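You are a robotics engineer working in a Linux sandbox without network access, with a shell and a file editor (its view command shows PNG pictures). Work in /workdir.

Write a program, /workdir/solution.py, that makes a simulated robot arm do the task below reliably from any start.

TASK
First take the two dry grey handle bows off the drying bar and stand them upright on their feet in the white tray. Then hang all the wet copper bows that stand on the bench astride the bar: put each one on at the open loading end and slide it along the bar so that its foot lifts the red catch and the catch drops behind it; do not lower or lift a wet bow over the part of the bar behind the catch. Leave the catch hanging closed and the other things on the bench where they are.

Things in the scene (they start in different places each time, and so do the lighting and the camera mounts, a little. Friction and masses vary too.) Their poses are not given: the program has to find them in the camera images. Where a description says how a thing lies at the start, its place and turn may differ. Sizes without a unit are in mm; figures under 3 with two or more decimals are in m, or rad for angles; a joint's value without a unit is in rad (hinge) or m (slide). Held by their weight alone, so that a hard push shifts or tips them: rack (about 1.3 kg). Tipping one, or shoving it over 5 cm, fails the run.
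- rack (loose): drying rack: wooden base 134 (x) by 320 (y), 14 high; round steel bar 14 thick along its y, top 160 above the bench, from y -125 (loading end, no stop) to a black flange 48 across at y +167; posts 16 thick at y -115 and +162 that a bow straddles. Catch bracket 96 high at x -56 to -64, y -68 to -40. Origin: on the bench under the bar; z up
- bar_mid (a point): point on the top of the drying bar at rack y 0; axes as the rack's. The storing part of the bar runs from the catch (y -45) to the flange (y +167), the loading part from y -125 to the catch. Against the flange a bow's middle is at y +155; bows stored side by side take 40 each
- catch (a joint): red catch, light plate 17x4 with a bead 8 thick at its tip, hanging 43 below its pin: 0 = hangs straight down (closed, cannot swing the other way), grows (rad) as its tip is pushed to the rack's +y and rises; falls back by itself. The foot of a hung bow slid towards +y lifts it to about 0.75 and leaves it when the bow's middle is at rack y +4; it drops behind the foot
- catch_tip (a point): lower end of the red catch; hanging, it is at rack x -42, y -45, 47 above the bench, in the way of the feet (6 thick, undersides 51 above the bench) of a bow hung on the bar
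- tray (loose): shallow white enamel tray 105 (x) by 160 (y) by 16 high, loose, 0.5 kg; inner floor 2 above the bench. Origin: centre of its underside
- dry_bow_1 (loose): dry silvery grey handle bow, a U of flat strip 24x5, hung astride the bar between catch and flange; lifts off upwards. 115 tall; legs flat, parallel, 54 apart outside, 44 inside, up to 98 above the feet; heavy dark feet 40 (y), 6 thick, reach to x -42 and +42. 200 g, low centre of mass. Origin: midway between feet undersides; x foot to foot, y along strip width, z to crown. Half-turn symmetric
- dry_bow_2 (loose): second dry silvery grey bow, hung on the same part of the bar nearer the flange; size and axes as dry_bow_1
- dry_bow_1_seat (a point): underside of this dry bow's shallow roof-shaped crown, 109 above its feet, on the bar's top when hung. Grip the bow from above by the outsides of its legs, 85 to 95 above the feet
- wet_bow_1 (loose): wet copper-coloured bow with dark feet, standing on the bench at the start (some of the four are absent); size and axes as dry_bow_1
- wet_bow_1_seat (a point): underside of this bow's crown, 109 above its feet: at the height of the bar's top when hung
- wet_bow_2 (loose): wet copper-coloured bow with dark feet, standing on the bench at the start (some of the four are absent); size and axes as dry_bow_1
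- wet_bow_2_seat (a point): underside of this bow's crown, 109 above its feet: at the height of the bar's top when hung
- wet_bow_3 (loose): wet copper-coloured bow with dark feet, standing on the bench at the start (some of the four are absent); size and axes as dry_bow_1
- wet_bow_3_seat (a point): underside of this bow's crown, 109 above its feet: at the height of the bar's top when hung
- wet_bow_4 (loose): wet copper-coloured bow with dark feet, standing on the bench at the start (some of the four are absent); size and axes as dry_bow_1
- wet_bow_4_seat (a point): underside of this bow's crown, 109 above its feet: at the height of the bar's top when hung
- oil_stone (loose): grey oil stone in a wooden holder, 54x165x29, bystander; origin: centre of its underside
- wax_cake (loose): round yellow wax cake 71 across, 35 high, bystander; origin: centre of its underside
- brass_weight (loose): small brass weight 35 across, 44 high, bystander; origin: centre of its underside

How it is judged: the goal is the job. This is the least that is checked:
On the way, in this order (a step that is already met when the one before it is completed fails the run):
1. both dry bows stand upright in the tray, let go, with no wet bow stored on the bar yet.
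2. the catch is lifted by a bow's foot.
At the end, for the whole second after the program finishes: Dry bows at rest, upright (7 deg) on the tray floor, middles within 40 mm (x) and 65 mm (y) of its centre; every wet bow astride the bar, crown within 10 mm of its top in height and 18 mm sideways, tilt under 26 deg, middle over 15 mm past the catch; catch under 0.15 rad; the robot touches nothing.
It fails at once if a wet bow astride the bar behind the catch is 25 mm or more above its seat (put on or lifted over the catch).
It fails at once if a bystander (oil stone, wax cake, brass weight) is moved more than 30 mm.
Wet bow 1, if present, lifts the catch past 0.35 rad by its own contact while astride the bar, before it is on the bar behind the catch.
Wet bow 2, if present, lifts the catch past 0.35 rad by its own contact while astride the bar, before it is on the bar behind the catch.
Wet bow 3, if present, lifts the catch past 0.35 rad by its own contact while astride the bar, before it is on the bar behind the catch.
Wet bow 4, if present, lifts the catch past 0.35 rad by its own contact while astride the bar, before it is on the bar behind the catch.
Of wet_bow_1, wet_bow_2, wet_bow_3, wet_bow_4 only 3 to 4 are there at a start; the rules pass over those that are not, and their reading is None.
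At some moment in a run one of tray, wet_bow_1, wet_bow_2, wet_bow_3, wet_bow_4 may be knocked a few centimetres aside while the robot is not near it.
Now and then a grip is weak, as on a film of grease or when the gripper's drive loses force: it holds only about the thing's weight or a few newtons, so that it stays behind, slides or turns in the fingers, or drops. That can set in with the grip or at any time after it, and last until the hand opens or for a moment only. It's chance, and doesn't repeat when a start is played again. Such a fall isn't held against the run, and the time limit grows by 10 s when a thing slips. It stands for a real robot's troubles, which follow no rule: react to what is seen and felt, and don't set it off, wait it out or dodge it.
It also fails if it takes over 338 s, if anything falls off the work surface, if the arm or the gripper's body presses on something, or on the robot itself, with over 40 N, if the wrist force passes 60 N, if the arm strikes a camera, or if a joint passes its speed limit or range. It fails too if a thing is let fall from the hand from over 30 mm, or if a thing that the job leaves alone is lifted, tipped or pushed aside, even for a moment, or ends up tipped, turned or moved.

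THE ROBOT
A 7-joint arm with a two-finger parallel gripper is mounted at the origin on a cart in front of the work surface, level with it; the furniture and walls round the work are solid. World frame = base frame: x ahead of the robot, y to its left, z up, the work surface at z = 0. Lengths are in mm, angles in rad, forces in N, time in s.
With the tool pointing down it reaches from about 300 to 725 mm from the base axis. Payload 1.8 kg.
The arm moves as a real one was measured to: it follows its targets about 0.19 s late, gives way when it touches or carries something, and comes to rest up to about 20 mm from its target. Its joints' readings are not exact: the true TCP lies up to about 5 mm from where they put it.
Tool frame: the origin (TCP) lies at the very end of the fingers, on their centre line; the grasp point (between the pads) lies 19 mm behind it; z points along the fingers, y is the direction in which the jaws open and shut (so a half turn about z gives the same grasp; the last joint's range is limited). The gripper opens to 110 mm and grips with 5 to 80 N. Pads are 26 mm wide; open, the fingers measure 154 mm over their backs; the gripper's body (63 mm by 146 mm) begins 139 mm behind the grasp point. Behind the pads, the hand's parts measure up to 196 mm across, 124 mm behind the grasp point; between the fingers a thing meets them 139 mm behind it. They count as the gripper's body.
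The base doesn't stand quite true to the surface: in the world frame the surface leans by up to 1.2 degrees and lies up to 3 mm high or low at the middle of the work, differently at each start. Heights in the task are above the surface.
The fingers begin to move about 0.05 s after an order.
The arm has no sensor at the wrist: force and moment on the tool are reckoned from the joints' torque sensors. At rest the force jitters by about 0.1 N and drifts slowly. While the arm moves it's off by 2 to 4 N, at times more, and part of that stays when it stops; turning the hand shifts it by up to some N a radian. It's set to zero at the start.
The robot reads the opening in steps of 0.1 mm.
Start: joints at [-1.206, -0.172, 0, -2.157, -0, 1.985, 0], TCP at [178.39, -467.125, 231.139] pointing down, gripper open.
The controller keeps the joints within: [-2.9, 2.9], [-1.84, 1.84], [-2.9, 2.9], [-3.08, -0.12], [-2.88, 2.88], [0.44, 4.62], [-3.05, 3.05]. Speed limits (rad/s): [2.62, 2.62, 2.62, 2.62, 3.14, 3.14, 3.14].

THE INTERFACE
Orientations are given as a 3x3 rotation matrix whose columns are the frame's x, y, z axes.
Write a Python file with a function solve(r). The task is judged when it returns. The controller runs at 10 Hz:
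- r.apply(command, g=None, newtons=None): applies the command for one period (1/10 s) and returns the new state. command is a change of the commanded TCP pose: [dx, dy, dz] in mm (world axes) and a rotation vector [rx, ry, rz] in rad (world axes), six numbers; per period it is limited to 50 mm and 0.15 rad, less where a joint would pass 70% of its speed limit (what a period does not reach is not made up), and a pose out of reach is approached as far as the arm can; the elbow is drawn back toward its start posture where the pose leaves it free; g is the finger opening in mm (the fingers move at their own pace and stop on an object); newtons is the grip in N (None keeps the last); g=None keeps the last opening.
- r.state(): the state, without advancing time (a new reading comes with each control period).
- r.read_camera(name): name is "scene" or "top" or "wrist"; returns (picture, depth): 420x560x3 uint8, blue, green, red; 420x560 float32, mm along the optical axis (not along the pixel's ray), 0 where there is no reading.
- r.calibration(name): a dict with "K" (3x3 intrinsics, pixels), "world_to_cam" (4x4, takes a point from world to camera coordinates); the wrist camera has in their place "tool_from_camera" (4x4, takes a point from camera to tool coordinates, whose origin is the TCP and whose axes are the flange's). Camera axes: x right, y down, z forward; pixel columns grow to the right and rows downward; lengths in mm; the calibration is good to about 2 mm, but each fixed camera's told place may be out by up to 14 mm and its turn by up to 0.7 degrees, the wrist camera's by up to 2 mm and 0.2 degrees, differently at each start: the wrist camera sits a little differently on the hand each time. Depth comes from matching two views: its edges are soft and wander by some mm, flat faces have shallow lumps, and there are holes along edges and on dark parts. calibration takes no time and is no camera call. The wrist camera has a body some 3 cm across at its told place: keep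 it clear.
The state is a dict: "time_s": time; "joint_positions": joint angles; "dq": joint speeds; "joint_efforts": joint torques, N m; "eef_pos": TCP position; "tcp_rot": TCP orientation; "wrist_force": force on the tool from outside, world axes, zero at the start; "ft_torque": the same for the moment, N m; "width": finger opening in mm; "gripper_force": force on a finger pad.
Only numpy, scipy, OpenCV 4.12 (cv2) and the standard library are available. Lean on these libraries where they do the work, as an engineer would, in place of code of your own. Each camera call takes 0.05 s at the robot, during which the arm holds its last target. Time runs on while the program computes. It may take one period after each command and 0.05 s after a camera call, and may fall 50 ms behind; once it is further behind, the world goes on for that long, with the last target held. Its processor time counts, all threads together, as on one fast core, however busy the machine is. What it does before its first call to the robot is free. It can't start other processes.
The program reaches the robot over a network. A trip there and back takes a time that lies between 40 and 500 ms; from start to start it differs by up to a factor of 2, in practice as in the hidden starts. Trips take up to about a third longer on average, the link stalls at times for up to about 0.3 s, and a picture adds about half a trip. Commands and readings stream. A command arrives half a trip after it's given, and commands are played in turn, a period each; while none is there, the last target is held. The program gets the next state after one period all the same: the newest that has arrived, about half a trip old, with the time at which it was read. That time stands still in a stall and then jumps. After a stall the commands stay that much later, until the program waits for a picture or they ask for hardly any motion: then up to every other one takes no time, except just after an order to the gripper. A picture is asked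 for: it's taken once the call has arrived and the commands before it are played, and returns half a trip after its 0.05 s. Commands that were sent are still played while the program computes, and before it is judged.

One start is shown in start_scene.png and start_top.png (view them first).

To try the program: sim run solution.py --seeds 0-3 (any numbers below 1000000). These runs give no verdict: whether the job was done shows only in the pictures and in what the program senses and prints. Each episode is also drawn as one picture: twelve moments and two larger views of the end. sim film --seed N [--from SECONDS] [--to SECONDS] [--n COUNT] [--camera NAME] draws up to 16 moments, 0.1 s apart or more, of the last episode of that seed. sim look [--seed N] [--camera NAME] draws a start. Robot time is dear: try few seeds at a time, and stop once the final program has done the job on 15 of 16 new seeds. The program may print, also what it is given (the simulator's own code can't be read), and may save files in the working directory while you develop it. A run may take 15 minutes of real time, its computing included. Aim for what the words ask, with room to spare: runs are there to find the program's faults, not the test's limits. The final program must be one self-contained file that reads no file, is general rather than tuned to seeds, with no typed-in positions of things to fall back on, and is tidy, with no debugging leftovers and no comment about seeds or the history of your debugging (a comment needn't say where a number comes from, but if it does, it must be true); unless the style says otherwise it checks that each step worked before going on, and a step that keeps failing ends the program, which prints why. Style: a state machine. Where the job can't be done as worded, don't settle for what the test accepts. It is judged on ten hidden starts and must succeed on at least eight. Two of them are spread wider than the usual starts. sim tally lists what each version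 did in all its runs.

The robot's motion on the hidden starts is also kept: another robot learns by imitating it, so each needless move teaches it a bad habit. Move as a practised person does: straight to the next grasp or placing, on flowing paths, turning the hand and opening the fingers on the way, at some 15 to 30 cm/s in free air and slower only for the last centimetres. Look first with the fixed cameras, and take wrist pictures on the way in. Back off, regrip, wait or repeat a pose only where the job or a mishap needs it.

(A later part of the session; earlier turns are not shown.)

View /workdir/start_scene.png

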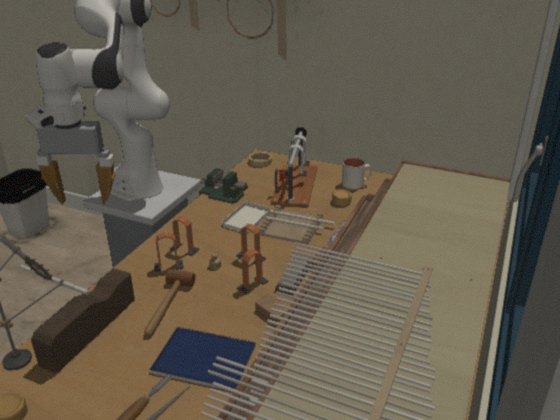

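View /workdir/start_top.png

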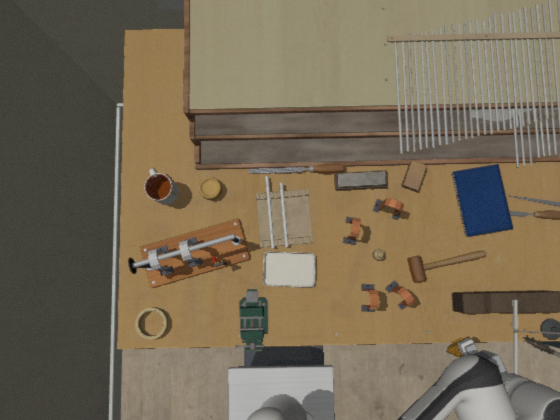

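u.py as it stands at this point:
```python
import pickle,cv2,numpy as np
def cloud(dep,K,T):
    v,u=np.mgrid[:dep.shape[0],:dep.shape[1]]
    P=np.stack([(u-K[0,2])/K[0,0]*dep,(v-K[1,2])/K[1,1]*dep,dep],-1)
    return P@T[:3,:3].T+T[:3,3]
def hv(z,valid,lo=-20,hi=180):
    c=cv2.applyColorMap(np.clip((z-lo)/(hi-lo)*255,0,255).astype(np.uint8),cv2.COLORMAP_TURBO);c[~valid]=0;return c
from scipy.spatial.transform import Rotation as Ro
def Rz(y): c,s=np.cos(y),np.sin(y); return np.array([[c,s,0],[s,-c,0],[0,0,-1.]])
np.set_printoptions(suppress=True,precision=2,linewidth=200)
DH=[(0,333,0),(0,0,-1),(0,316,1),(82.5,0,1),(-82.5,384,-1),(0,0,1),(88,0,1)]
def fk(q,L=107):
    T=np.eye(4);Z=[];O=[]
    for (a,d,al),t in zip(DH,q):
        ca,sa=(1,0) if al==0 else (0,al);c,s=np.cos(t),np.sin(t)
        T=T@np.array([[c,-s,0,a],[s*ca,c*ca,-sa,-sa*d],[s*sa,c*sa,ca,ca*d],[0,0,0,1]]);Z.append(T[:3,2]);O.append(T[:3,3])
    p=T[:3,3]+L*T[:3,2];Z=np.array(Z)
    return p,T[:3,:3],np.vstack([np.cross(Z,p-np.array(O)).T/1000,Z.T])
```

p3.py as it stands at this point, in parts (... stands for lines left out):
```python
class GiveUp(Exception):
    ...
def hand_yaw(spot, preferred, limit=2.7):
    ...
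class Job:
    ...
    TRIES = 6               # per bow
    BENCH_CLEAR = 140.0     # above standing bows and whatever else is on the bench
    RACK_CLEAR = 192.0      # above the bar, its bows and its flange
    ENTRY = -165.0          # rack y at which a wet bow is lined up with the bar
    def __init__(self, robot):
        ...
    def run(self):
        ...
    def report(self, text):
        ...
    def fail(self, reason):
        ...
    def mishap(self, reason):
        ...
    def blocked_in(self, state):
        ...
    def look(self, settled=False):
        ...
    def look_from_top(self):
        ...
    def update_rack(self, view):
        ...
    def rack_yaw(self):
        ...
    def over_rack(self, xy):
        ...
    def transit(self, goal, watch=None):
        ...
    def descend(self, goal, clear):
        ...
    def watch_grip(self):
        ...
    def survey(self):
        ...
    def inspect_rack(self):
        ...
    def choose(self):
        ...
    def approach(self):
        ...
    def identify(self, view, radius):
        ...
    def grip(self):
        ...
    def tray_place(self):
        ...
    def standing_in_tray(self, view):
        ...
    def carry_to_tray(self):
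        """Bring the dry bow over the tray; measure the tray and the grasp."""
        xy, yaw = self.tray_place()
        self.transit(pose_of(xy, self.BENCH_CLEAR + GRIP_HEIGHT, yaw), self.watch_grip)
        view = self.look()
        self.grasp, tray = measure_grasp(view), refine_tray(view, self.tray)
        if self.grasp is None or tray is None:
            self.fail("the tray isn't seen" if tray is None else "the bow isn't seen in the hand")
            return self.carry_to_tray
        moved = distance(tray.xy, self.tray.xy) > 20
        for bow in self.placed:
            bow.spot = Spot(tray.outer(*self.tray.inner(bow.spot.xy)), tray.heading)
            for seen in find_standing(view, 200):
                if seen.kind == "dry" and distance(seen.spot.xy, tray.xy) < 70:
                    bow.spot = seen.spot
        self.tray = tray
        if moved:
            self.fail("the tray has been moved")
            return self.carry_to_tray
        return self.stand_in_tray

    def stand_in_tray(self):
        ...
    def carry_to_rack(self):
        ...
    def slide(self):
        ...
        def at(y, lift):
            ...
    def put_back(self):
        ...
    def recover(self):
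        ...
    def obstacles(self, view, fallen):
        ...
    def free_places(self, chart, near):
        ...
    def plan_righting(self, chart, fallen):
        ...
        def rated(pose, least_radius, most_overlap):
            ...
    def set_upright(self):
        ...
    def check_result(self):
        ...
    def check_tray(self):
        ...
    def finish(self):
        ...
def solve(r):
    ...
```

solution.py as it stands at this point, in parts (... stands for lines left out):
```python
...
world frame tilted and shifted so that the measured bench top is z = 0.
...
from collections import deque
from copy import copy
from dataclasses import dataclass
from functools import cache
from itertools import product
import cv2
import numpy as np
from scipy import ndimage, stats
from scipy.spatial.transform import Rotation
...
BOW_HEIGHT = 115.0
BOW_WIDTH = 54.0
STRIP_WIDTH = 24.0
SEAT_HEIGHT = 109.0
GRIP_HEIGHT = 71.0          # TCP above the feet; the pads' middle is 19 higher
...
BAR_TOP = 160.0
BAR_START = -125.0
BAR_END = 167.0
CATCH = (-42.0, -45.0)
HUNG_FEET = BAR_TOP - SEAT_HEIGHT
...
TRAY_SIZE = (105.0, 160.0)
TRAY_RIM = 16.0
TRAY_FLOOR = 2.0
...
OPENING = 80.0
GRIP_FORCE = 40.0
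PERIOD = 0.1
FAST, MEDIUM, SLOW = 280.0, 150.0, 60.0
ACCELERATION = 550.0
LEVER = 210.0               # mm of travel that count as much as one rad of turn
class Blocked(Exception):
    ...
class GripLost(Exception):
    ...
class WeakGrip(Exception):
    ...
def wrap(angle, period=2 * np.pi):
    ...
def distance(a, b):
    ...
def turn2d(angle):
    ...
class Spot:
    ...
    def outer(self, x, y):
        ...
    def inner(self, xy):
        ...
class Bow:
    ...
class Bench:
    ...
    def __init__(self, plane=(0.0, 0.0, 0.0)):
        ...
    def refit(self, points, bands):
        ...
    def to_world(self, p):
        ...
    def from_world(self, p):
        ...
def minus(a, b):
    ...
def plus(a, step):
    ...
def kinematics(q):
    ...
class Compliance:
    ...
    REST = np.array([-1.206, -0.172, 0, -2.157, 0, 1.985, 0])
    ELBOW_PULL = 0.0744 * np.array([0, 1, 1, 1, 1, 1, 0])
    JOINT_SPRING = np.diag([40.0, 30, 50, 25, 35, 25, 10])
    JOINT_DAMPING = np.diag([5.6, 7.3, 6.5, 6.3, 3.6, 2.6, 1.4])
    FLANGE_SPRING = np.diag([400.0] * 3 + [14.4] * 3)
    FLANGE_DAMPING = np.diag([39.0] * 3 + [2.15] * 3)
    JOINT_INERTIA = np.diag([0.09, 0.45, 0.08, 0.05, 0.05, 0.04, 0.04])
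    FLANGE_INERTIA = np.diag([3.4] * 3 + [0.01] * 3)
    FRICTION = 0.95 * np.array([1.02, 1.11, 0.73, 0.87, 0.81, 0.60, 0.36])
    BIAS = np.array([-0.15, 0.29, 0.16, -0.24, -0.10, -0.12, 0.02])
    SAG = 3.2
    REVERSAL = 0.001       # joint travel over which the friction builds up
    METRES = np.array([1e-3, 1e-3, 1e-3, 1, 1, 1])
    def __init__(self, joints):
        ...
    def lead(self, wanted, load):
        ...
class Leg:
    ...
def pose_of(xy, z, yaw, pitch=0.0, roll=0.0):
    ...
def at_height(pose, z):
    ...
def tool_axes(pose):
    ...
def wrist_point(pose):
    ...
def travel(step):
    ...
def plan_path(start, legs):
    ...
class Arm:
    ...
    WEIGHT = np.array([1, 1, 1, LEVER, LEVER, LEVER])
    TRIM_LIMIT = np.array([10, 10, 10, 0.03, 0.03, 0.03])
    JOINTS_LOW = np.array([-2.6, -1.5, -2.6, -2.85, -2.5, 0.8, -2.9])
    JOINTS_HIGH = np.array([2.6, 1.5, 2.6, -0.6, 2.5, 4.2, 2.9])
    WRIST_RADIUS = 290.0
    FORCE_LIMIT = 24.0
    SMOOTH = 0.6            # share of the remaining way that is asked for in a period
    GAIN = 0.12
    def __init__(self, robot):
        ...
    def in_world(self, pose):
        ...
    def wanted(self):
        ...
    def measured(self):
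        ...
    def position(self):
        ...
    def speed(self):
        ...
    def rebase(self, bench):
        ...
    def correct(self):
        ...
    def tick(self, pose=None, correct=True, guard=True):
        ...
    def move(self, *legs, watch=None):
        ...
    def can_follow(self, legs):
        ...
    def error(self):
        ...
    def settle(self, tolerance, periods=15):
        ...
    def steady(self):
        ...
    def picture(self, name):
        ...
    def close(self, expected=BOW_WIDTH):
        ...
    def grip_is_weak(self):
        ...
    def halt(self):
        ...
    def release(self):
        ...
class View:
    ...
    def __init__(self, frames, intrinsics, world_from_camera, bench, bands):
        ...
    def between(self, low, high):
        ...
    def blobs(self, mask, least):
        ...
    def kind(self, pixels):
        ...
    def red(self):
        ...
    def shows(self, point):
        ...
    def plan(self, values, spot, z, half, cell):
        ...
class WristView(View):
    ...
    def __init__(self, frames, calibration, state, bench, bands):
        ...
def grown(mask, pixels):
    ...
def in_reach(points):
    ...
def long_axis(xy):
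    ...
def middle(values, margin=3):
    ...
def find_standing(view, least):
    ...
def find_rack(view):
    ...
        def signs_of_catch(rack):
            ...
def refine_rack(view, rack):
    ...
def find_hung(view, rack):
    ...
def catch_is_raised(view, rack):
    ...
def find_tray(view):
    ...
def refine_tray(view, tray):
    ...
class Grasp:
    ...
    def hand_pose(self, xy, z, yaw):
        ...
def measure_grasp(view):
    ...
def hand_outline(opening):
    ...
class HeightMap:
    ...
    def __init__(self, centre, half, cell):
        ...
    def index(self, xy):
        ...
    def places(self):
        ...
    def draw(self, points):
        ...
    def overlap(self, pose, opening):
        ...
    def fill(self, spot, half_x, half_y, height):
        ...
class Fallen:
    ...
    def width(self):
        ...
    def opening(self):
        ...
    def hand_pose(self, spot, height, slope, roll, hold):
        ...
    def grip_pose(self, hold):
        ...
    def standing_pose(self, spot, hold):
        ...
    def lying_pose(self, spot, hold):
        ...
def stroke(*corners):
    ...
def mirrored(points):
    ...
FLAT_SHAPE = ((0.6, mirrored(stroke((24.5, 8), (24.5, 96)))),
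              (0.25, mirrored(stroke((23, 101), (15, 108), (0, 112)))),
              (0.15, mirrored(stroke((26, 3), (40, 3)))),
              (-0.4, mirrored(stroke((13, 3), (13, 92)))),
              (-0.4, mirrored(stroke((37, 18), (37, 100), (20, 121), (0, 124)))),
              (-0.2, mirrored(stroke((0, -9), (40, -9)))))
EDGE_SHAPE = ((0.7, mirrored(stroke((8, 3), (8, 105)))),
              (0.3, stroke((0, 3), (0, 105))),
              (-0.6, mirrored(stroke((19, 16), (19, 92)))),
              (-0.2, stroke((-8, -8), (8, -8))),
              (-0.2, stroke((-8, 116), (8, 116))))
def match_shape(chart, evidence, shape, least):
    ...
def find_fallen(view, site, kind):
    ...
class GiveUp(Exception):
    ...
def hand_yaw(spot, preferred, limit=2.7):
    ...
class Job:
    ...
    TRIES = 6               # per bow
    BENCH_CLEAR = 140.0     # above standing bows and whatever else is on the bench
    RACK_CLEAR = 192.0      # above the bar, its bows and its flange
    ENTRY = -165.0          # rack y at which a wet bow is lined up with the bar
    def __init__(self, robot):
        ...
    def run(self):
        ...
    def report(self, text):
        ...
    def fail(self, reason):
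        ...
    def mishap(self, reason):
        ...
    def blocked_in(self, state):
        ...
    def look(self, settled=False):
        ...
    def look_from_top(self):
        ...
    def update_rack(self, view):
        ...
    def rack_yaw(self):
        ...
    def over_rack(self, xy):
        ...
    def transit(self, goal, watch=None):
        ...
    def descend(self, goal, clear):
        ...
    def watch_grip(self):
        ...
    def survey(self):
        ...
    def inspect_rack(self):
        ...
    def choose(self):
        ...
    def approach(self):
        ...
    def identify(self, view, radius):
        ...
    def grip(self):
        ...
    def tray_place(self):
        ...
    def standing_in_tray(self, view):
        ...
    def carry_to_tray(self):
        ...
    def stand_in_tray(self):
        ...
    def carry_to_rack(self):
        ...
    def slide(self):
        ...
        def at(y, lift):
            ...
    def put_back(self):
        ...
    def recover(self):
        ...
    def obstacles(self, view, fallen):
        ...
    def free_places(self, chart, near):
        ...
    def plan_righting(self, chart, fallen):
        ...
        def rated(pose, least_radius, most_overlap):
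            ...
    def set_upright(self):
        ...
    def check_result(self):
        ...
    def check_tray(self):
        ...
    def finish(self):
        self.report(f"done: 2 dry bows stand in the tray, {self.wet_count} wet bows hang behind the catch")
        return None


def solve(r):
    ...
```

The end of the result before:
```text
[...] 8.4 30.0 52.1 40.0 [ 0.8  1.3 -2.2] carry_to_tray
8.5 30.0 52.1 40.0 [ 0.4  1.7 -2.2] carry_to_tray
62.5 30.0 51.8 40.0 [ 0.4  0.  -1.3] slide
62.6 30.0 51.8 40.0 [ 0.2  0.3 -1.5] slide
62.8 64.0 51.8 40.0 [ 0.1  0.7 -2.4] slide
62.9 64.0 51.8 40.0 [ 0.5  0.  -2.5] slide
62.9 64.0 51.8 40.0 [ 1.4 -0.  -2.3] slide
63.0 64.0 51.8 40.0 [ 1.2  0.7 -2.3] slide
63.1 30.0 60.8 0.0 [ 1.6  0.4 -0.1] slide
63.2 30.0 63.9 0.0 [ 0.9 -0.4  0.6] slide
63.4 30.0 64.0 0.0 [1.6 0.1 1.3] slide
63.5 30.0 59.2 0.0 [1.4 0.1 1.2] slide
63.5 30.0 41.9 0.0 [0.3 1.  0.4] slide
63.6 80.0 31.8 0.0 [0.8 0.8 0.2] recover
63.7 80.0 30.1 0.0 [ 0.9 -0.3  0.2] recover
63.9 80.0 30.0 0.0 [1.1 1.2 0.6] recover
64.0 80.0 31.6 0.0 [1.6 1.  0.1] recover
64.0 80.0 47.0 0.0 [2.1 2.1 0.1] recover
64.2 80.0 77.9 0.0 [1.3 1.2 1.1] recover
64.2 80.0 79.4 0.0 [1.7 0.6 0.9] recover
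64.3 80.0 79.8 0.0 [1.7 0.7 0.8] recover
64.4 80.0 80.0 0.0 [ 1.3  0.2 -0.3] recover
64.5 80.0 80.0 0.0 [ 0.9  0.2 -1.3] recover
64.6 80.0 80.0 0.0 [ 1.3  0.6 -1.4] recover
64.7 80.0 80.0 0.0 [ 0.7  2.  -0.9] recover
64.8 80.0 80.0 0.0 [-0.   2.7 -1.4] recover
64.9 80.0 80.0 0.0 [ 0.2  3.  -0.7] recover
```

```bash
cd /workdir && sh mk && cat tq.py; awk 'length>100{print FILENAME": "FNR": "length}' solution.py; python3 -m pyflakes solution.py 2>&1 | head; wc -l solution.py; sim --help | head -30
```

View /workdir/start_top.png

```text
from u import *
from solution import *
import glob,collections
np.set_printoptions(precision=0)
items=[pickle.load(open(n,'rb')) for n in sorted(glob.glob('tops/*'))]
for k in range(12):d=pickle.load(open(f'data/c{k}.pkl','rb'));items.append((d['top'],d['top_cal']))
for n in glob.glob('data/r*'):d=pickle.load(open(n,'rb'));items+=[(p['f'],d['cal']['top']) for p in d['pics'][:1] if p['name']=='top']
R=[];C=collections.Counter()
for fr,c in items:
    v=View(fr,c['K'],np.linalg.inv(c['world_to_cam']),Bench(),(22,14,9,6,4,4));r,t,b=find_rack(v),find_tray(v),find_standing(v,30)
    n=sum(np.median(v.hsv[px],0)[1]>105 for px in v.blobs(v.between(92,146)&in_reach(v.points),15));C[n,sum(x.kind=='wet' for x in b),r is None,t is None]+=1
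    if t:
        t2=refine_tray(v,t);R.append([*r.xy,np.degrees(r.heading)%360,*t.xy,distance(t.xy,t2.xy),np.degrees(wrap(t.heading-t2.heading))])
print(C);print(np.percentile(R,(0,50,95,100),axis=0))
for n in (4159,77909):
    d=pickle.load(open(f'data/r{n}.pkl','rb'));c=d['cal']['top'];v=View([p for p in d['pics'] if p['name']=='top'][-1]['f'],c['K'],np.linalg.inv(c['world_to_cam']),Bench(),(22,14,9,6,4,4));print(len(find_standing(v,30)))
solution.py: 1389: 107
1398 solution.py
usage: sim [-h] {run,look,film,tally} ...

positional arguments:
  {run,look,film,tally}

options:
  -h, --help            show this help message and exit
```

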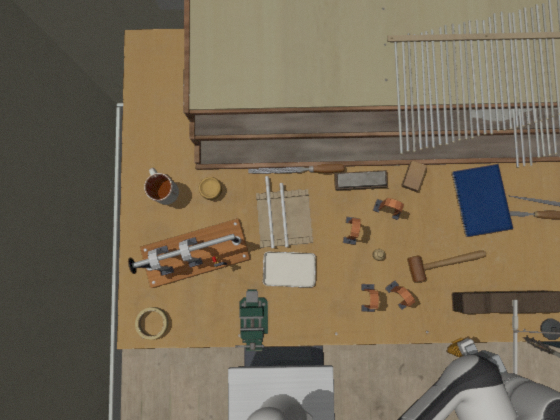

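```bash
cd /workdir && cat >> tq.py <<'E'
B=[]
for fr,c in items:
    v=View(fr,c['K'],np.linalg.inv(c['world_to_cam']),Bench(),(22,14,9,6,4,4));r=find_rack(v)
    for b in find_standing(v,30):
        if b.kind=='wet':B.append([*b.spot.xy,np.linalg.norm(b.spot.xy)])
print(np.percentile(B,(0,5,50,95,100),axis=0))
E=[]
for r in R:
    s=Spot(np.array(r[:2]),np.radians(r[2]));bear=np.arctan2(r[1],r[0]);E.append([*s.outer(0,-165),np.linalg.norm(s.outer(0,-165)),*s.outer(0,170),np.linalg.norm(s.outer(0,170)),np.degrees(wrap(s.heading-bear))])
print(np.percentile(E,(0,5,50,95,100),axis=0));print(np.sort(np.array(R)[:,2]))
E
python3 tq.py; python3 - <<'E'
import ast,re
src=open('/workdir/solution.py').read();t=ast.parse(src)
names=set()
for n in ast.walk(t):
    if isinstance(n,(ast.FunctionDef,ast.ClassDef)):names.add(n.name)
    if isinstance(n,ast.Name) and isinstance(n.ctx,ast.Store):names.add(n.id)
    if isinstance(n,ast.Attribute) and isinstance(n.ctx,ast.Store):names.add(n.attr)
    if isinstance(n,ast.alias):names.add(n.asname or n.name)
print([n for n in names if len(re.findall(r'\b'+n+r'\b',src))<2])
E
```

```text
Counter({(np.int64(3), 3, False, False): 51, (np.int64(4), 4, False, False): 43})
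[[ 466.  223.  104.  389. -179.    0.   -2.]
 [ 520.  272.  113.  436.  -71.    1.    0.]
 [ 571.  304.  124.  456.   -1.    1.    1.]
 [ 584.  311.  125.  461.   69.    2.    1.]]
2
2
[[ 311. -457.  406.]
 [ 333. -403.  438.]
 [ 499. -293.  581.]
 [ 609. -184.  709.]
 [ 634. -137.  722.]]
[[521.  73. 541. 405. 368. 554.  74.]
 [548.  86. 558. 418. 384. 575.  76.]
 [584. 125. 595. 449. 424. 620.  87.]
 [643. 156. 656. 495. 462. 665.  95.]
 [658. 172. 674. 520. 470. 681. 101.]]
[104. 104. 105. 106. 106. 106. 106. 106. 106. 107. 107. 107. 107. 107. 107. 107. 108. 108. 108. 108. 108. 109. 109. 109. 109. 109. 110. 110. 110. 110. 111. 111. 111. 111. 112. 112. 112. 112. 112.
 112. 112. 112. 112. 113. 113. 113. 113. 113. 114. 114. 115. 115. 115. 115. 116. 116. 116. 117. 117. 117. 117. 117. 117. 117. 118. 118. 118. 118. 118. 118. 118. 118. 118. 118. 119. 119. 120. 120.
 120. 120. 121. 121. 123. 123. 123. 123. 123. 124. 124. 124. 124. 124. 125. 125.]
[]
```

```bash
cd /workdir && python3 - <<'E'
s=open('p3.py').read()
s=s.replace('''        self.report(f"done: 2 dry bows stand in the tray, {self.wet_count} wet bows hang behind the catch")
''','''        self.report(f"done: 2 dry bows stand in the tray, "
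                    f"{self.wet_count} wet bows hang behind the catch")
''')
open('p3.py','w').write(s)
E
sh mk; sed -n 212,222p p3.py; sim run solution.py --seeds 200-207
```

```text
            hung = find_hung(view, self.rack)
            if self.bow.kind == "wet":
                stored = self.slots[0] + 25 if len(self.slots) < self.wet_count else np.inf
                hung = [b for b in hung if self.rack.inner(b.spot.xy)[1] < stored][:1]
            seen += hung
        seen = [b for b in seen if b.kind == self.bow.kind]
        for other in self.todo + self.placed:
            twin = min(seen, key=lambda b: distance(b.spot.xy, other.spot.xy), default=None)
            if twin and other.kind == twin.kind and distance(twin.spot.xy, other.spot.xy) < 20:
                other.spot = twin.spot
                seen.remove(twin)
seed 200: ran (81.74 s, 0.12 s of it while the program computed)
  peaks (forces smoothed over 0.04 s; joint_speed as a share of its limit): {'wrist_N': 5.45, 'joint_speed': 0.33}
  printed:
      12.7 s  a dry bow stands in the tray
      24.2 s  a dry bow stands in the tray
      36.0 s  a wet bow hangs behind the catch
      50.0 s  a wet bow hangs behind the catch
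      64.2 s  a wet bow hangs behind the catch
      78.0 s  a wet bow hangs behind the catch
      80.3 s  done: 2 dry bows stand in the tray, 4 wet bows hang behind the catch
seed 201: ran (77.44 s, 0.15 s of it while the program computed)
  peaks (forces smoothed over 0.04 s; joint_speed as a share of its limit): {'wrist_N': 4.2, 'joint_speed': 0.35}
  printed:
      12.4 s  a dry bow stands in the tray
      23.2 s  a dry bow stands in the tray
      33.6 s  a wet bow hangs behind the catch
      46.4 s  a wet bow hangs behind the catch
      59.4 s  a wet bow hangs behind the catch
      63.8 s  the wet bow has moved behind a finger
      74.0 s  a wet bow hangs behind the catch
      76.1 s  done: 2 dry bows stand in the tray, 4 wet bows hang behind the catch
seed 202: ran (62.35 s, 0.12 s of it while the program computed)
  peaks (forces smoothed over 0.04 s; joint_speed as a share of its limit): {'wrist_N': 4.41, 'joint_speed': 0.35}
  printed:
      12.0 s  a dry bow stands in the tray
      22.1 s  a dry bow stands in the tray
      34.0 s  a wet bow hangs behind the catch
      46.3 s  a wet bow hangs behind the catch
      59.0 s  a wet bow hangs behind the catch
      61.0 s  done: 2 dry bows stand in the tray, 3 wet bows hang behind the catch
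seed 203: ran (81.18 s, 0.29 s of it while the program computed)
  peaks (forces smoothed over 0.04 s; joint_speed as a share of its limit): {'wrist_N': 48.53, 'joint_speed': 0.35}
  printed:
      12.3 s  a dry bow stands in the tray
      22.8 s  the bow was blocked
      27.9 s  the dry bow doesn't stand on the tray's floor
      36.8 s  a dry bow stands in the tray
      49.6 s  a wet bow hangs behind the catch
      62.0 s  a wet bow hangs behind the catch
      66.2 s  the wet bow isn't where it was
      77.8 s  a wet bow hangs behind the catch
      79.8 s  done: 2 dry bows stand in the tray, 3 wet bows hang behind the catch
seed 204: ran (67.68 s, 0.23 s of it while the program computed)
  peaks (forces smoothed over 0.04 s; joint_speed as a share of its limit): {'wrist_N': 4.21, 'joint_speed': 0.37}
  printed:
      13.1 s  a dry bow stands in the tray
      22.4 s  the tray has been moved
      26.5 s  a dry bow stands in the tray
      37.3 s  a wet bow hangs behind the catch
      50.5 s  a wet bow hangs behind the catch
      63.9 s  a wet bow hangs behind the catch
      66.2 s  done: 2 dry bows stand in the tray, 3 wet bows hang behind the catch
seed 205: ran (83.93 s, 0.23 s of it while the program computed)
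  peaks (forces smoothed over 0.04 s; joint_speed as a share of its limit): {'wrist_N': 3.89, 'joint_speed': 0.36}
  printed:
      13.2 s  a dry bow stands in the tray
      22.3 s  the tray has been moved
      26.3 s  a dry bow stands in the tray
      37.1 s  a wet bow hangs behind the catch
      50.5 s  a wet bow hangs behind the catch
      64.2 s  a wet bow hangs behind the catch
      71.0 s  the grip is weak
      80.3 s  a wet bow hangs behind the catch
      82.5 s  done: 2 dry bows stand in the tray, 4 wet bows hang behind the catch
seed 206: ran (61.67 s, 0.05 s of it while the program computed)
  peaks (forces smoothed over 0.04 s; joint_speed as a share of its limit): {'wrist_N': 3.96, 'joint_speed': 0.34}
  printed:
      12.1 s  a dry bow stands in the tray
      22.9 s  a dry bow stands in the tray
      33.8 s  a wet bow hangs behind the catch
      46.0 s  a wet bow hangs behind the catch
      58.1 s  a wet bow hangs behind the catch
      60.3 s  done: 2 dry bows stand in the tray, 3 wet bows hang behind the catch
seed 207: ran (72.45 s, 0.19 s of it while the program computed)
  peaks (forces smoothed over 0.04 s; joint_speed as a share of its limit): {'wrist_N': 3.31, 'joint_speed': 0.42}
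  printed:
      12.9 s  a dry bow stands in the tray
      24.6 s  a dry bow stands in the tray
      29.7 s  the grip is weak
      39.4 s  a wet bow hangs behind the catch
      52.8 s  a wet bow hangs behind the catch
      68.8 s  a wet bow hangs behind the catch
      71.0 s  done: 2 dry bows stand in the tray, 3 wet bows hang behind the catch
seed 200 drawn, picture: /workdir/pics/film_122_200.png
seed 201 drawn, picture: /workdir/pics/film_122_201.png
seed 202 drawn, picture: /workdir/pics/film_122_202.png
seed 203 drawn, picture: /workdir/pics/film_122_203.png
seed 204 drawn, picture: /workdir/pics/film_122_204.png
seed 205 drawn, picture: /workdir/pics/film_122_205.png
seed 206 drawn, picture: /workdir/pics/film_122_206.png
seed 207 drawn, picture: /workdir/pics/film_122_207.png
8 run
```

```bash
cd /workdir && sim film --seed 203 --from 18 --to 30 --n 16; sim run t.py --seeds 203 | grep -v -E "drawn|printed"
```

View /workdir/pics/film_122_203.png

```text
picture: /workdir/pics/part_1_203.png
seed 203: ran (81.25 s, 0.36 s of it while the program computed)
  peaks (forces smoothed over 0.04 s; joint_speed as a share of its limit): {'wrist_N': 48.63, 'joint_speed': 0.35}
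      12.3 s  a dry bow stands in the tray
      22.8 s  the bow was blocked
      27.9 s  the dry bow doesn't stand on the tray's floor
       grasp [15.8 -0.  68.4] 8.3 rack [526.4 249. ] 103.2 160.1
      36.8 s  a dry bow stands in the tray
      49.6 s  a wet bow hangs behind the catch
      62.0 s  a wet bow hangs behind the catch
      66.2 s  the wet bow isn't where it was
      77.8 s  a wet bow hangs behind the catch
      79.8 s  done: 2 dry bows stand in the tray, 3 wet bows hang behind the catch
    REC 78778
1 run
```

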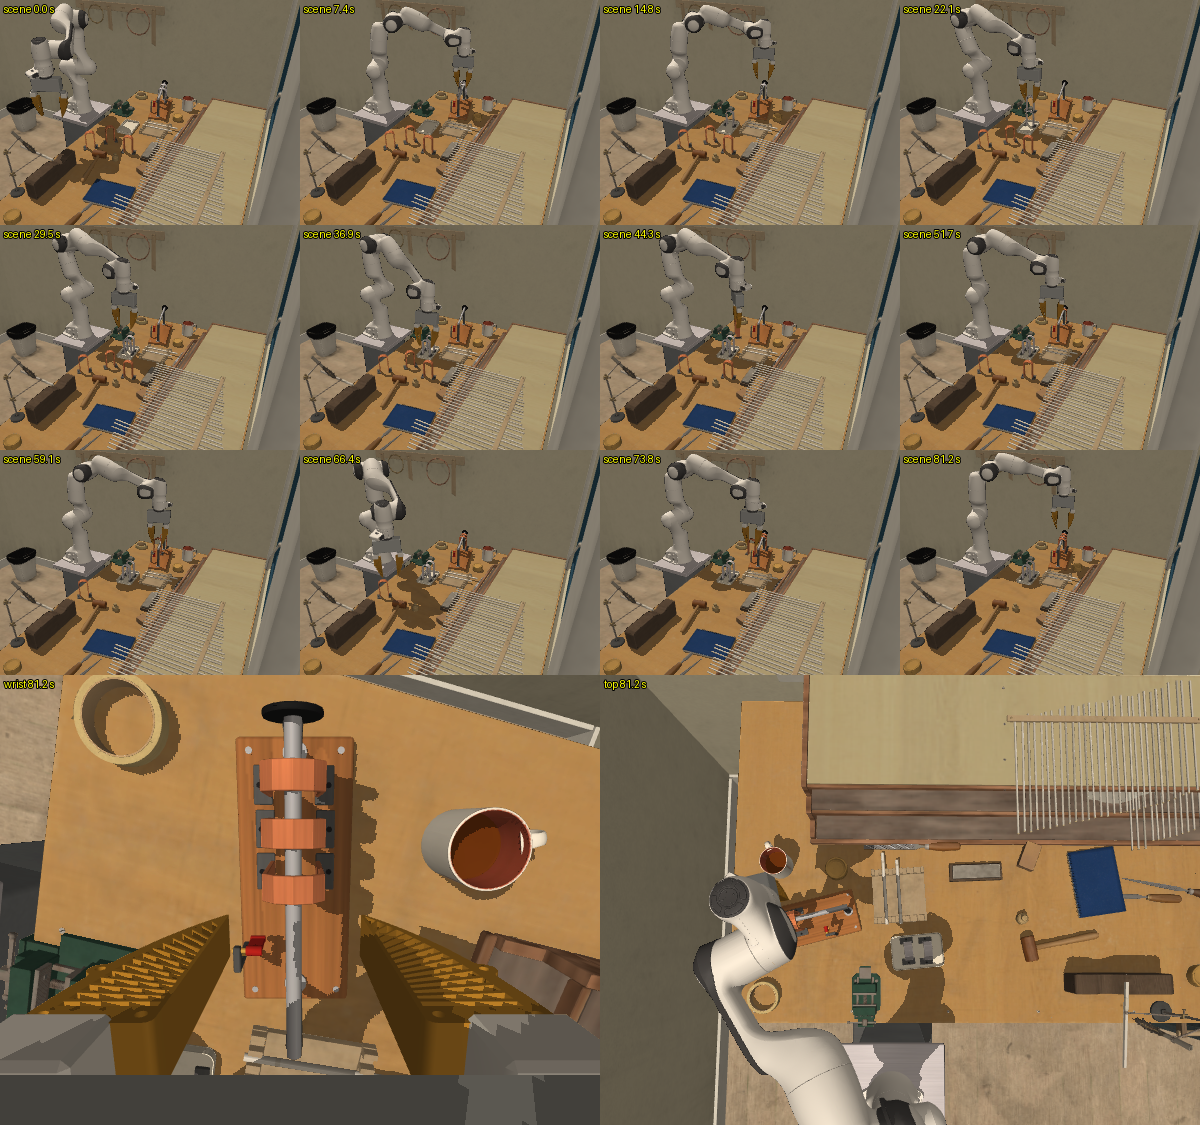

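```bash
cd /workdir && cat v.py; python3 - <<'E'
from u import *
from solution import *
np.set_printoptions(precision=1,suppress=True)
d=pickle.load(open('data/r78778.pkl','rb'));c=d['cal']['top']
v=View(d['pics'][0]['f'],c['K'],np.linalg.inv(c['world_to_cam']),Bench(),(22,14,9,6,4,4));t=find_tray(v);b=v.bench;print(t)
for p in d['pics'][1:]:
    if p['s']['time_s']>38:break
    v=WristView(p['f'],d['cal']['wrist'],p['s'],b,(7,4,3,2.5));print(round(p['s']['time_s'],1),p['tag'])
    if p['tag'] in('carry_to_tray','stand_in_tray','recover'):
        t2=refine_tray(v,t);print('  ',t2,measure_grasp(v));t=t2 or t
        for x in find_standing(v,200):print('      ',x,t.inner(x.spot.xy))
for l in d['log']:
    s=l['s']
    if 20.5<s['time_s']<24: print(round(s['time_s'],1),l['pose'][:3],s['eef_pos'],s['wrist_force'].round(1),l['tag'])
E
```

View /workdir/pics/part_1_203.png

```text
from u import *
import sys
ims=[]
for a in sys.argv[1:]:
    n,t=a.split(':')
    d=pickle.load(open(f'data/r{n}.pkl','rb'));p=min([p for p in d['pics'] if p['name']=='wrist'],key=lambda p:abs(p['s']['time_s']-float(t)));c=d['cal']['wrist'];im,dep=p['f']
    T=np.eye(4);T[:3,:3]=p['s']['tcp_rot'];T[:3,3]=p['s']['eef_pos']
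    ims.append(np.hstack([im,hv(cloud(dep,c['K'],T@c['tool_from_camera'])[...,2],dep>0,-15,140)]))
if len(ims)%2:ims.append(ims[0]*0)
cv2.imwrite('a.png',cv2.resize(np.vstack([np.hstack(ims[i:i+2]) for i in range(0,len(ims),2)]),None,fx=.85,fy=.85,interpolation=cv2.INTER_AREA))
Spot(xy=array([428.4, -56.9]), heading=np.float64(1.6638803830221973))
4.5 inspect_rack
9.7 carry_to_tray
   Spot(xy=array([434.4, -78.5]), heading=np.float64(1.6638803830221973)) Grasp(feet=array([-2.7, -0.3, 72.2]), tilt=np.float64(-0.008026657987719102))
12.3 stand_in_tray
   Spot(xy=array([432.4, -78.7]), heading=np.float64(1.6498803830221973)) Grasp(feet=array([-2.1,  0. , 72.9]), tilt=np.float64(-0.012089228617195942))
       Bow(kind='dry', spot=Spot(xy=array([432. , -48.7]), heading=np.float64(-1.4857616374696287)), feet=np.float32(0.6634903), hung=False, half_hidden=np.False_) [ 2.  29.9]
15.4 approach
20.9 carry_to_tray
   Spot(xy=array([435.4, -78.4]), heading=np.float64(1.6638803830221973)) Grasp(feet=array([-2. , -0.9, 72.1]), tilt=np.float64(-0.010089962791162279))
       Bow(kind='dry', spot=Spot(xy=array([434. , -48.7]), heading=np.float64(-1.4727300525661176)), feet=np.float32(0.8837967), hung=False, half_hidden=np.False_) [ 1.4 29.7]
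       Bow(kind='dry', spot=Spot(xy=array([ 402.9, -100.1]), heading=np.float64(2.9391657075230677)), feet=np.float32(28.618332), hung=False, half_hidden=np.True_) [-34.4 -18.6]
       Bow(kind='wet', spot=Spot(xy=array([ 418. , -259.9]), heading=np.float64(-1.0823220597761396)), feet=np.float32(-1.3979492), hung=False, half_hidden=np.True_) [ -34.1 -179.1]
24.1 carry_to_tray
   Spot(xy=array([433.4, -78.6]), heading=np.float64(1.6498803830221973)) Grasp(feet=array([-2.8, -1.4, 71.7]), tilt=np.float64(-0.020559829425071736))
       Bow(kind='dry', spot=Spot(xy=array([462.6, -28.8]), heading=np.float64(2.7419266971324)), feet=np.float32(21.990814), hung=False, half_hidden=np.True_) [33.  47.3]
27.9 stand_in_tray
   Spot(xy=array([432.5, -79.7]), heading=np.float64(1.6498803830221973)) None
       Bow(kind='dry', spot=Spot(xy=array([434.5, -49.2]), heading=np.float64(-1.4671273680815151)), feet=np.float32(1.0793152), hung=False, half_hidden=np.False_) [ 4.4 30.2]
       Bow(kind='dry', spot=Spot(xy=array([ 437.3, -103.7]), heading=np.float64(-1.485224069466553)), feet=np.float32(2.8595428), hung=False, half_hidden=np.False_) [  2.9 -24.3]
30.4 recover
   Spot(xy=array([436.4, -78.3]), heading=np.float64(1.6498803830221973)) None
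       Bow(kind='dry', spot=Spot(xy=array([437.8, -49.2]), heading=np.float64(-1.4691889868269867)), feet=np.float32(1.2082214), hung=False, half_hidden=np.False_) [ 3.8 28.9]
       Bow(kind='dry', spot=Spot(xy=array([ 441.4, -103.5]), heading=np.float64(-1.4698098438648626)), feet=np.float32(2.8313446), hung=False, half_hidden=np.False_) [  3.  -25.5]
       Bow(kind='wet', spot=Spot(xy=array([ 416.8, -264.8]), heading=np.float64(-0.8682852222998414)), feet=np.float32(-1.3151627), hung=False, half_hidden=np.False_) [ -34.2 -184.3]
       Bow(kind='wet', spot=Spot(xy=array([ 551.7, -316.6]), heading=np.float64(4.17746560605474)), feet=np.float32(-1.9359512), hung=False, half_hidden=np.True_) [  96.1 -246.6]
34.2 carry_to_tray
   Spot(xy=array([434.4, -78.5]), heading=np.float64(1.6358803830221973)) Grasp(feet=array([15.8, -0. , 68.4]), tilt=np.float64(0.14540734594669238))
       Bow(kind='dry', spot=Spot(xy=array([437.9, -48.5]), heading=np.float64(-1.5041305162842264)), feet=np.float32(1.1328049), hung=False, half_hidden=np.False_) [ 5.4 29.7]
36.8 stand_in_tray
   Spot(xy=array([433.5, -79.6]), heading=np.float64(1.6498803830221973)) Grasp(feet=array([-27.4,   0. ,  63.2]), tilt=np.float64(-0.3854552348033856))
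       Bow(kind='dry', spot=Spot(xy=array([436. , -48.4]), heading=np.float64(-1.469988687226699)), feet=np.float32(0.9683304), hung=False, half_hidden=np.False_) [ 4.9 30.9]
       Bow(kind='dry', spot=Spot(xy=array([ 436. , -104.3]), heading=np.float64(-1.5290846627997103)), feet=np.float32(0.8440552), hung=False, half_hidden=np.False_) [  0.5 -24.8]
21.1 [ 437.2 -104.1  207.7] [ 434.6 -105.4  207. ] [ 1.1  2.5 -3. ] stand_in_tray
21.2 [436.7 -96.1 207.2] [ 434.6 -105.5  206.9] [ 1.1  2.3 -3. ] stand_in_tray
21.3 [435.7 -82.7 206.2] [ 434.6 -105.4  206.8] [ 1.   2.1 -2.9] stand_in_tray
21.4 [434.4 -64.4 204.9] [ 434.7 -104.3  206.6] [ 0.9  1.7 -2.7] stand_in_tray
21.5 [433.3 -48.7 201.9] [ 434.6 -101.7  206.2] [ 1.1  0.8 -3.1] stand_in_tray
21.6 [432.7 -40.1 193.1] [433.9 -94.1 205.9] [ 1.2 -0.7 -2.7] stand_in_tray
21.7 [432.6 -37.9 177.5] [432.7 -80.1 205.3] [ 0.7 -0.9 -2.6] stand_in_tray
21.8 [432.6 -37.9 157.8] [432.2 -73.3 205. ] [ 0.7 -0.5 -2.4] stand_in_tray
21.9 [432.6 -37.9 138.2] [430.7 -49.  200.5] [ 2.   1.4 -0.8] stand_in_tray
22.0 [432.6 -37.9 122.1] [430.3 -40.9 192.9] [ 0.9  2.  -1. ] stand_in_tray
22.1 [432.6 -37.9 111.2] [429.7 -37.7 178.2] [ 1.2  2.7 -2.1] stand_in_tray
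22.2 [432.6 -37.9 102.3] [432.5 -36.7 175.3] [-5.3  2.5 24. ] stand_in_tray
22.3 [434.7 -37.9 175.9] [433.6 -36.7 175.1] [-8.2  3.  32.1] stand_in_tray
22.4 [434.7 -37.9 175.9] [435.7 -36.7 174.9] [-9.4  3.2 38.3] stand_in_tray
22.5 [434.7 -37.9 175.9] [437.6 -36.5 174.4] [-13.2   3.3  45.8] stand_in_tray
22.6 [434.7 -37.9 175.9] [437.8 -36.5 174.6] [-8.8  2.4 32. ] stand_in_tray
22.7 [434.7 -37.9 175.9] [435.3 -36.8 175.8] [0.9 1.8 5.2] stand_in_tray
22.8 [434.7 -37.9 175.9] [434.8 -37.1 176.3] [ 3.2  2.  -0.2] stand_in_tray
22.9 [434.7 -37.9 178.2] [433.8 -36.8 176.6] [ 2.7  2.  -2.9] carry_to_tray
23.0 [434.6 -37.9 184. ] [432.8 -36.6 176.9] [ 2.5  2.3 -3.2] carry_to_tray
23.1 [434.4 -38.  194. ] [431.9 -36.2 177.6] [ 2.9  2.  -3.5] carry_to_tray
23.2 [433.9 -38.2 203.9] [431.6 -36.2 178.3] [ 2.8  2.2 -4.3] carry_to_tray
23.3 [433.  -38.7 209.7] [431.1 -36.2 179.6] [ 2.2  2.  -4.7] carry_to_tray
23.4 [431.8 -39.2 211. ] [430.7 -36.4 183.1] [ 1.4  2.1 -5.2] carry_to_tray
23.5 [431.8 -39.2 211. ] [430.9 -36.7 189.6] [ 1.8  2.1 -4.9] carry_to_tray
23.6 [431.8 -39.2 211. ] [431.1 -36.9 200. ] [ 1.9  1.9 -3.6] carry_to_tray
23.7 [431.8 -39.2 211. ] [430.8 -37.2 206. ] [ 2.1  1.7 -2.9] carry_to_tray
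```

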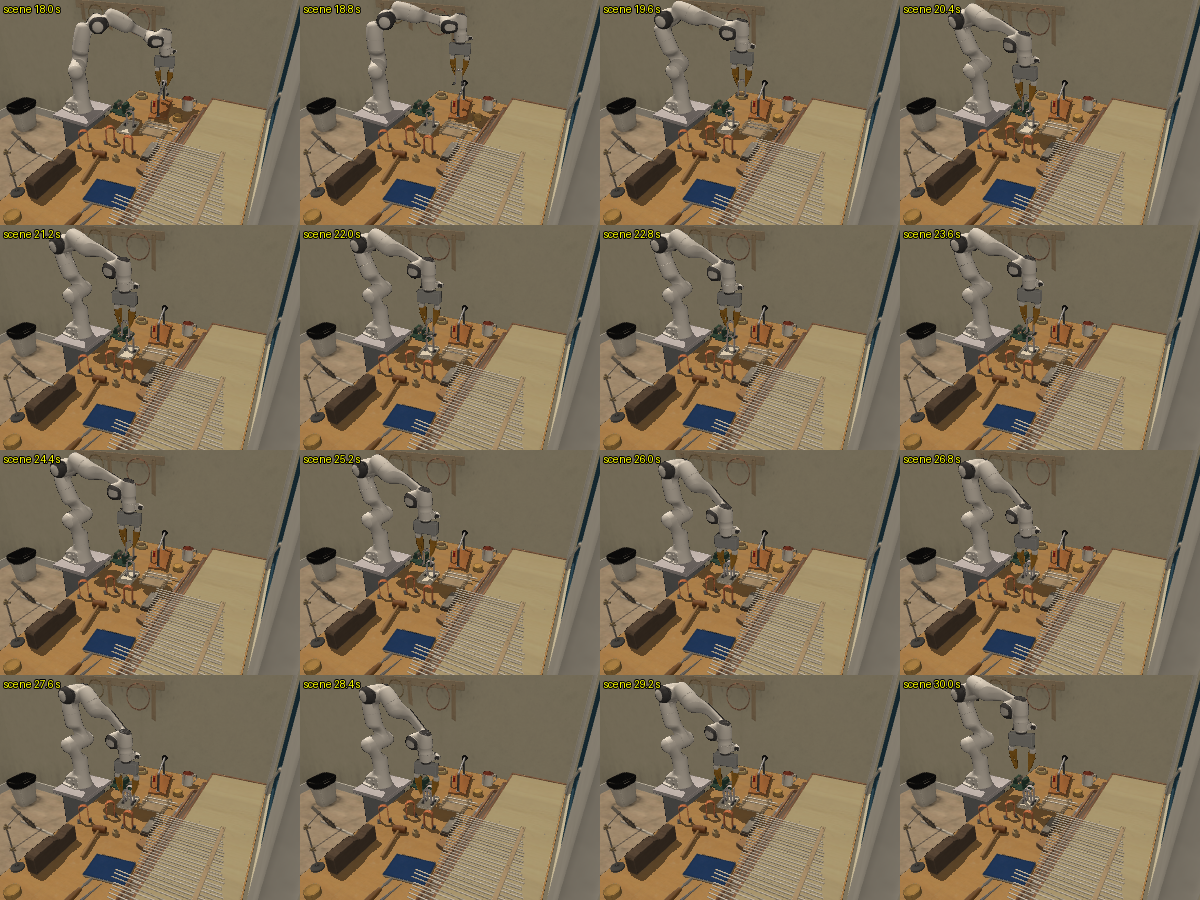

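```bash
cd /workdir && python3 - <<'E'
s=open('p3.py').read()
old=s[s.index("        for bow in self.placed:\n            bow.spot = Spot(tray.outer"):s.index("        if moved:")]
new='''        for bow in self.placed:
            bow.spot = Spot(tray.outer(*self.tray.inner(bow.spot.xy)), tray.heading)
        self.tray = tray
        for bow, seen in zip(self.placed, self.standing_in_tray(view)):
            if not seen.half_hidden:
                bow.spot = seen.spot
'''
s=s.replace(old,new);open('p3.py','w').write(s)
E
sh mk; python3 - <<'E'
from u import *
from solution import *
np.set_printoptions(precision=1,suppress=True)
d=pickle.load(open('data/r78778.pkl','rb'));c=d['cal']['top']
v=View(d['pics'][0]['f'],c['K'],np.linalg.inv(c['world_to_cam']),Bench(),(22,14,9,6,4,4));b=v.bench
for x in find_standing(v,30):print(x)
for p in d['pics'][1:]:
    if p['tag'] in('approach','recover') and p['s']['time_s']>38:
        v=WristView(p['f'],d['cal']['wrist'],p['s'],b,(7,4,3,2.5));print(round(p['s']['time_s'],1),p['tag'],p['s']['eef_pos'])
        for x in find_standing(v,200):print('      ',x)
E
python3 v.py 78778:66.2 78778:67.5
```

View /workdir/a.png

```text
Bow(kind='wet', spot=Spot(xy=array([ 562.1, -285.1]), heading=np.float64(-1.2668228305081697)), feet=np.float32(-1.5431671), hung=False, half_hidden=np.False_)
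Bow(kind='wet', spot=Spot(xy=array([ 412.3, -247. ]), heading=np.float64(-0.8581258473081763)), feet=np.float32(-2.2531128), hung=False, half_hidden=np.False_)
Bow(kind='wet', spot=Spot(xy=array([ 345. , -346.8]), heading=np.float64(-0.9258355203437914)), feet=np.float32(-2.9943771), hung=False, half_hidden=np.False_)
40.1 approach [ 420.5 -271.8  163. ]
       Bow(kind='wet', spot=Spot(xy=array([ 561.3, -315.7]), heading=np.float64(-1.3386483261362456)), feet=np.float32(-0.89073944), hung=False, half_hidden=np.False_)
       Bow(kind='wet', spot=Spot(xy=array([ 303.8, -371.2]), heading=np.float64(-0.8381774289772146)), feet=np.float32(-1.0541), hung=False, half_hidden=np.False_)
       Bow(kind='wet', spot=Spot(xy=array([ 415.7, -269. ]), heading=np.float64(-0.7913799076027859)), feet=np.float32(-0.7362747), hung=False, half_hidden=np.False_)
53.8 approach [ 559.8 -314.   164.6]
       Bow(kind='wet', spot=Spot(xy=array([ 565.5, -314.7]), heading=np.float64(-1.3379241559382034)), feet=np.float32(-0.9099808), hung=False, half_hidden=np.False_)
66.2 approach [ 354.  -371.7  161. ]
68.2 recover [ 324.1 -332.4  271.7]
       Bow(kind='wet', spot=Spot(xy=array([ 302. , -376.3]), heading=np.float64(-0.8994696689575528)), feet=np.float32(-0.99521637), hung=False, half_hidden=np.False_)
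```

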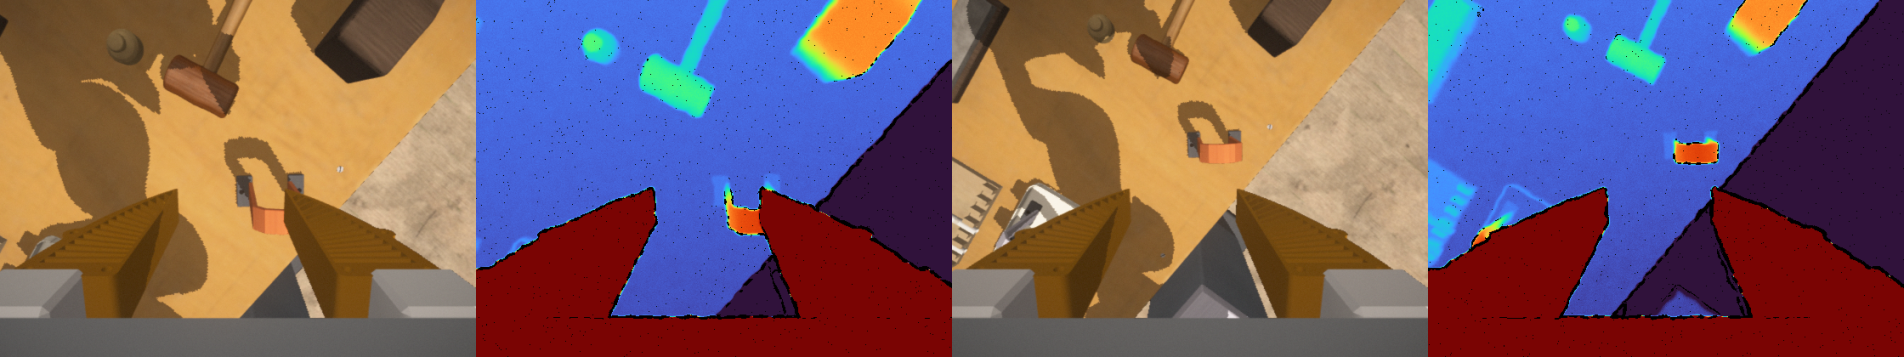

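```bash
cd /workdir && sim run solution.py --seeds 203 | grep -v -E "drawn|printed"; sim run solution.py --seeds 300-307 | grep -v -E "printed|hangs behind|bow stands"
```

```text
seed 203: ran (68.28 s, 0.13 s of it while the program computed)
  peaks (forces smoothed over 0.04 s; joint_speed as a share of its limit): {'wrist_N': 3.88, 'joint_speed': 0.37}
      12.3 s  a dry bow stands in the tray
      23.4 s  a dry bow stands in the tray
      36.4 s  a wet bow hangs behind the catch
      49.4 s  a wet bow hangs behind the catch
      53.6 s  the wet bow isn't where it was
      64.9 s  a wet bow hangs behind the catch
      66.8 s  done: 2 dry bows stand in the tray, 3 wet bows hang behind the catch
1 run
seed 300: ran (75.58 s, 0.15 s of it while the program computed)
  peaks (forces smoothed over 0.04 s; joint_speed as a share of its limit): {'wrist_N': 4.14, 'joint_speed': 0.35}
      74.2 s  done: 2 dry bows stand in the tray, 4 wet bows hang behind the catch
seed 301: ran (60.41 s, 0.15 s of it while the program computed)
  peaks (forces smoothed over 0.04 s; joint_speed as a share of its limit): {'wrist_N': 4.39, 'joint_speed': 0.4}
      59.0 s  done: 2 dry bows stand in the tray, 3 wet bows hang behind the catch
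seed 302: ran (64.76 s, 0.15 s of it while the program computed)
  peaks (forces smoothed over 0.04 s; joint_speed as a share of its limit): {'wrist_N': 4.39, 'joint_speed': 0.35}
      63.4 s  done: 2 dry bows stand in the tray, 3 wet bows hang behind the catch
seed 303: ran (68.8 s, 0.13 s of it while the program computed)
  peaks (forces smoothed over 0.04 s; joint_speed as a share of its limit): {'wrist_N': 4.0, 'joint_speed': 0.3}
      67.3 s  done: 2 dry bows stand in the tray, 3 wet bows hang behind the catch
seed 304: ran (63.84 s, 0.17 s of it while the program computed)
  peaks (forces smoothed over 0.04 s; joint_speed as a share of its limit): {'wrist_N': 4.05, 'joint_speed': 0.39}
      62.4 s  done: 2 dry bows stand in the tray, 3 wet bows hang behind the catch
seed 305: ran (78.78 s, 0.15 s of it while the program computed)
  peaks (forces smoothed over 0.04 s; joint_speed as a share of its limit): {'wrist_N': 4.17, 'joint_speed': 0.4}
      77.4 s  done: 2 dry bows stand in the tray, 4 wet bows hang behind the catch
seed 306: ran (77.97 s, 0.25 s of it while the program computed)
  peaks (forces smoothed over 0.04 s; joint_speed as a share of its limit): {'wrist_N': 4.37, 'joint_speed': 0.43}
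      76.6 s  done: 2 dry bows stand in the tray, 4 wet bows hang behind the catch
seed 307: ran (63.71 s, 0.13 s of it while the program computed)
  peaks (forces smoothed over 0.04 s; joint_speed as a share of its limit): {'wrist_N': 3.92, 'joint_speed': 0.4}
      62.3 s  done: 2 dry bows stand in the tray, 3 wet bows hang behind the catch
seed 300 drawn, picture: /workdir/pics/film_132_300.png
seed 301 drawn, picture: /workdir/pics/film_132_301.png
seed 302 drawn, picture: /workdir/pics/film_132_302.png
seed 303 drawn, picture: /workdir/pics/film_132_303.png
seed 304 drawn, picture: /workdir/pics/film_132_304.png
seed 305 drawn, picture: /workdir/pics/film_132_305.png
seed 306 drawn, picture: /workdir/pics/film_132_306.png
seed 307 drawn, picture: /workdir/pics/film_132_307.png
8 run
```

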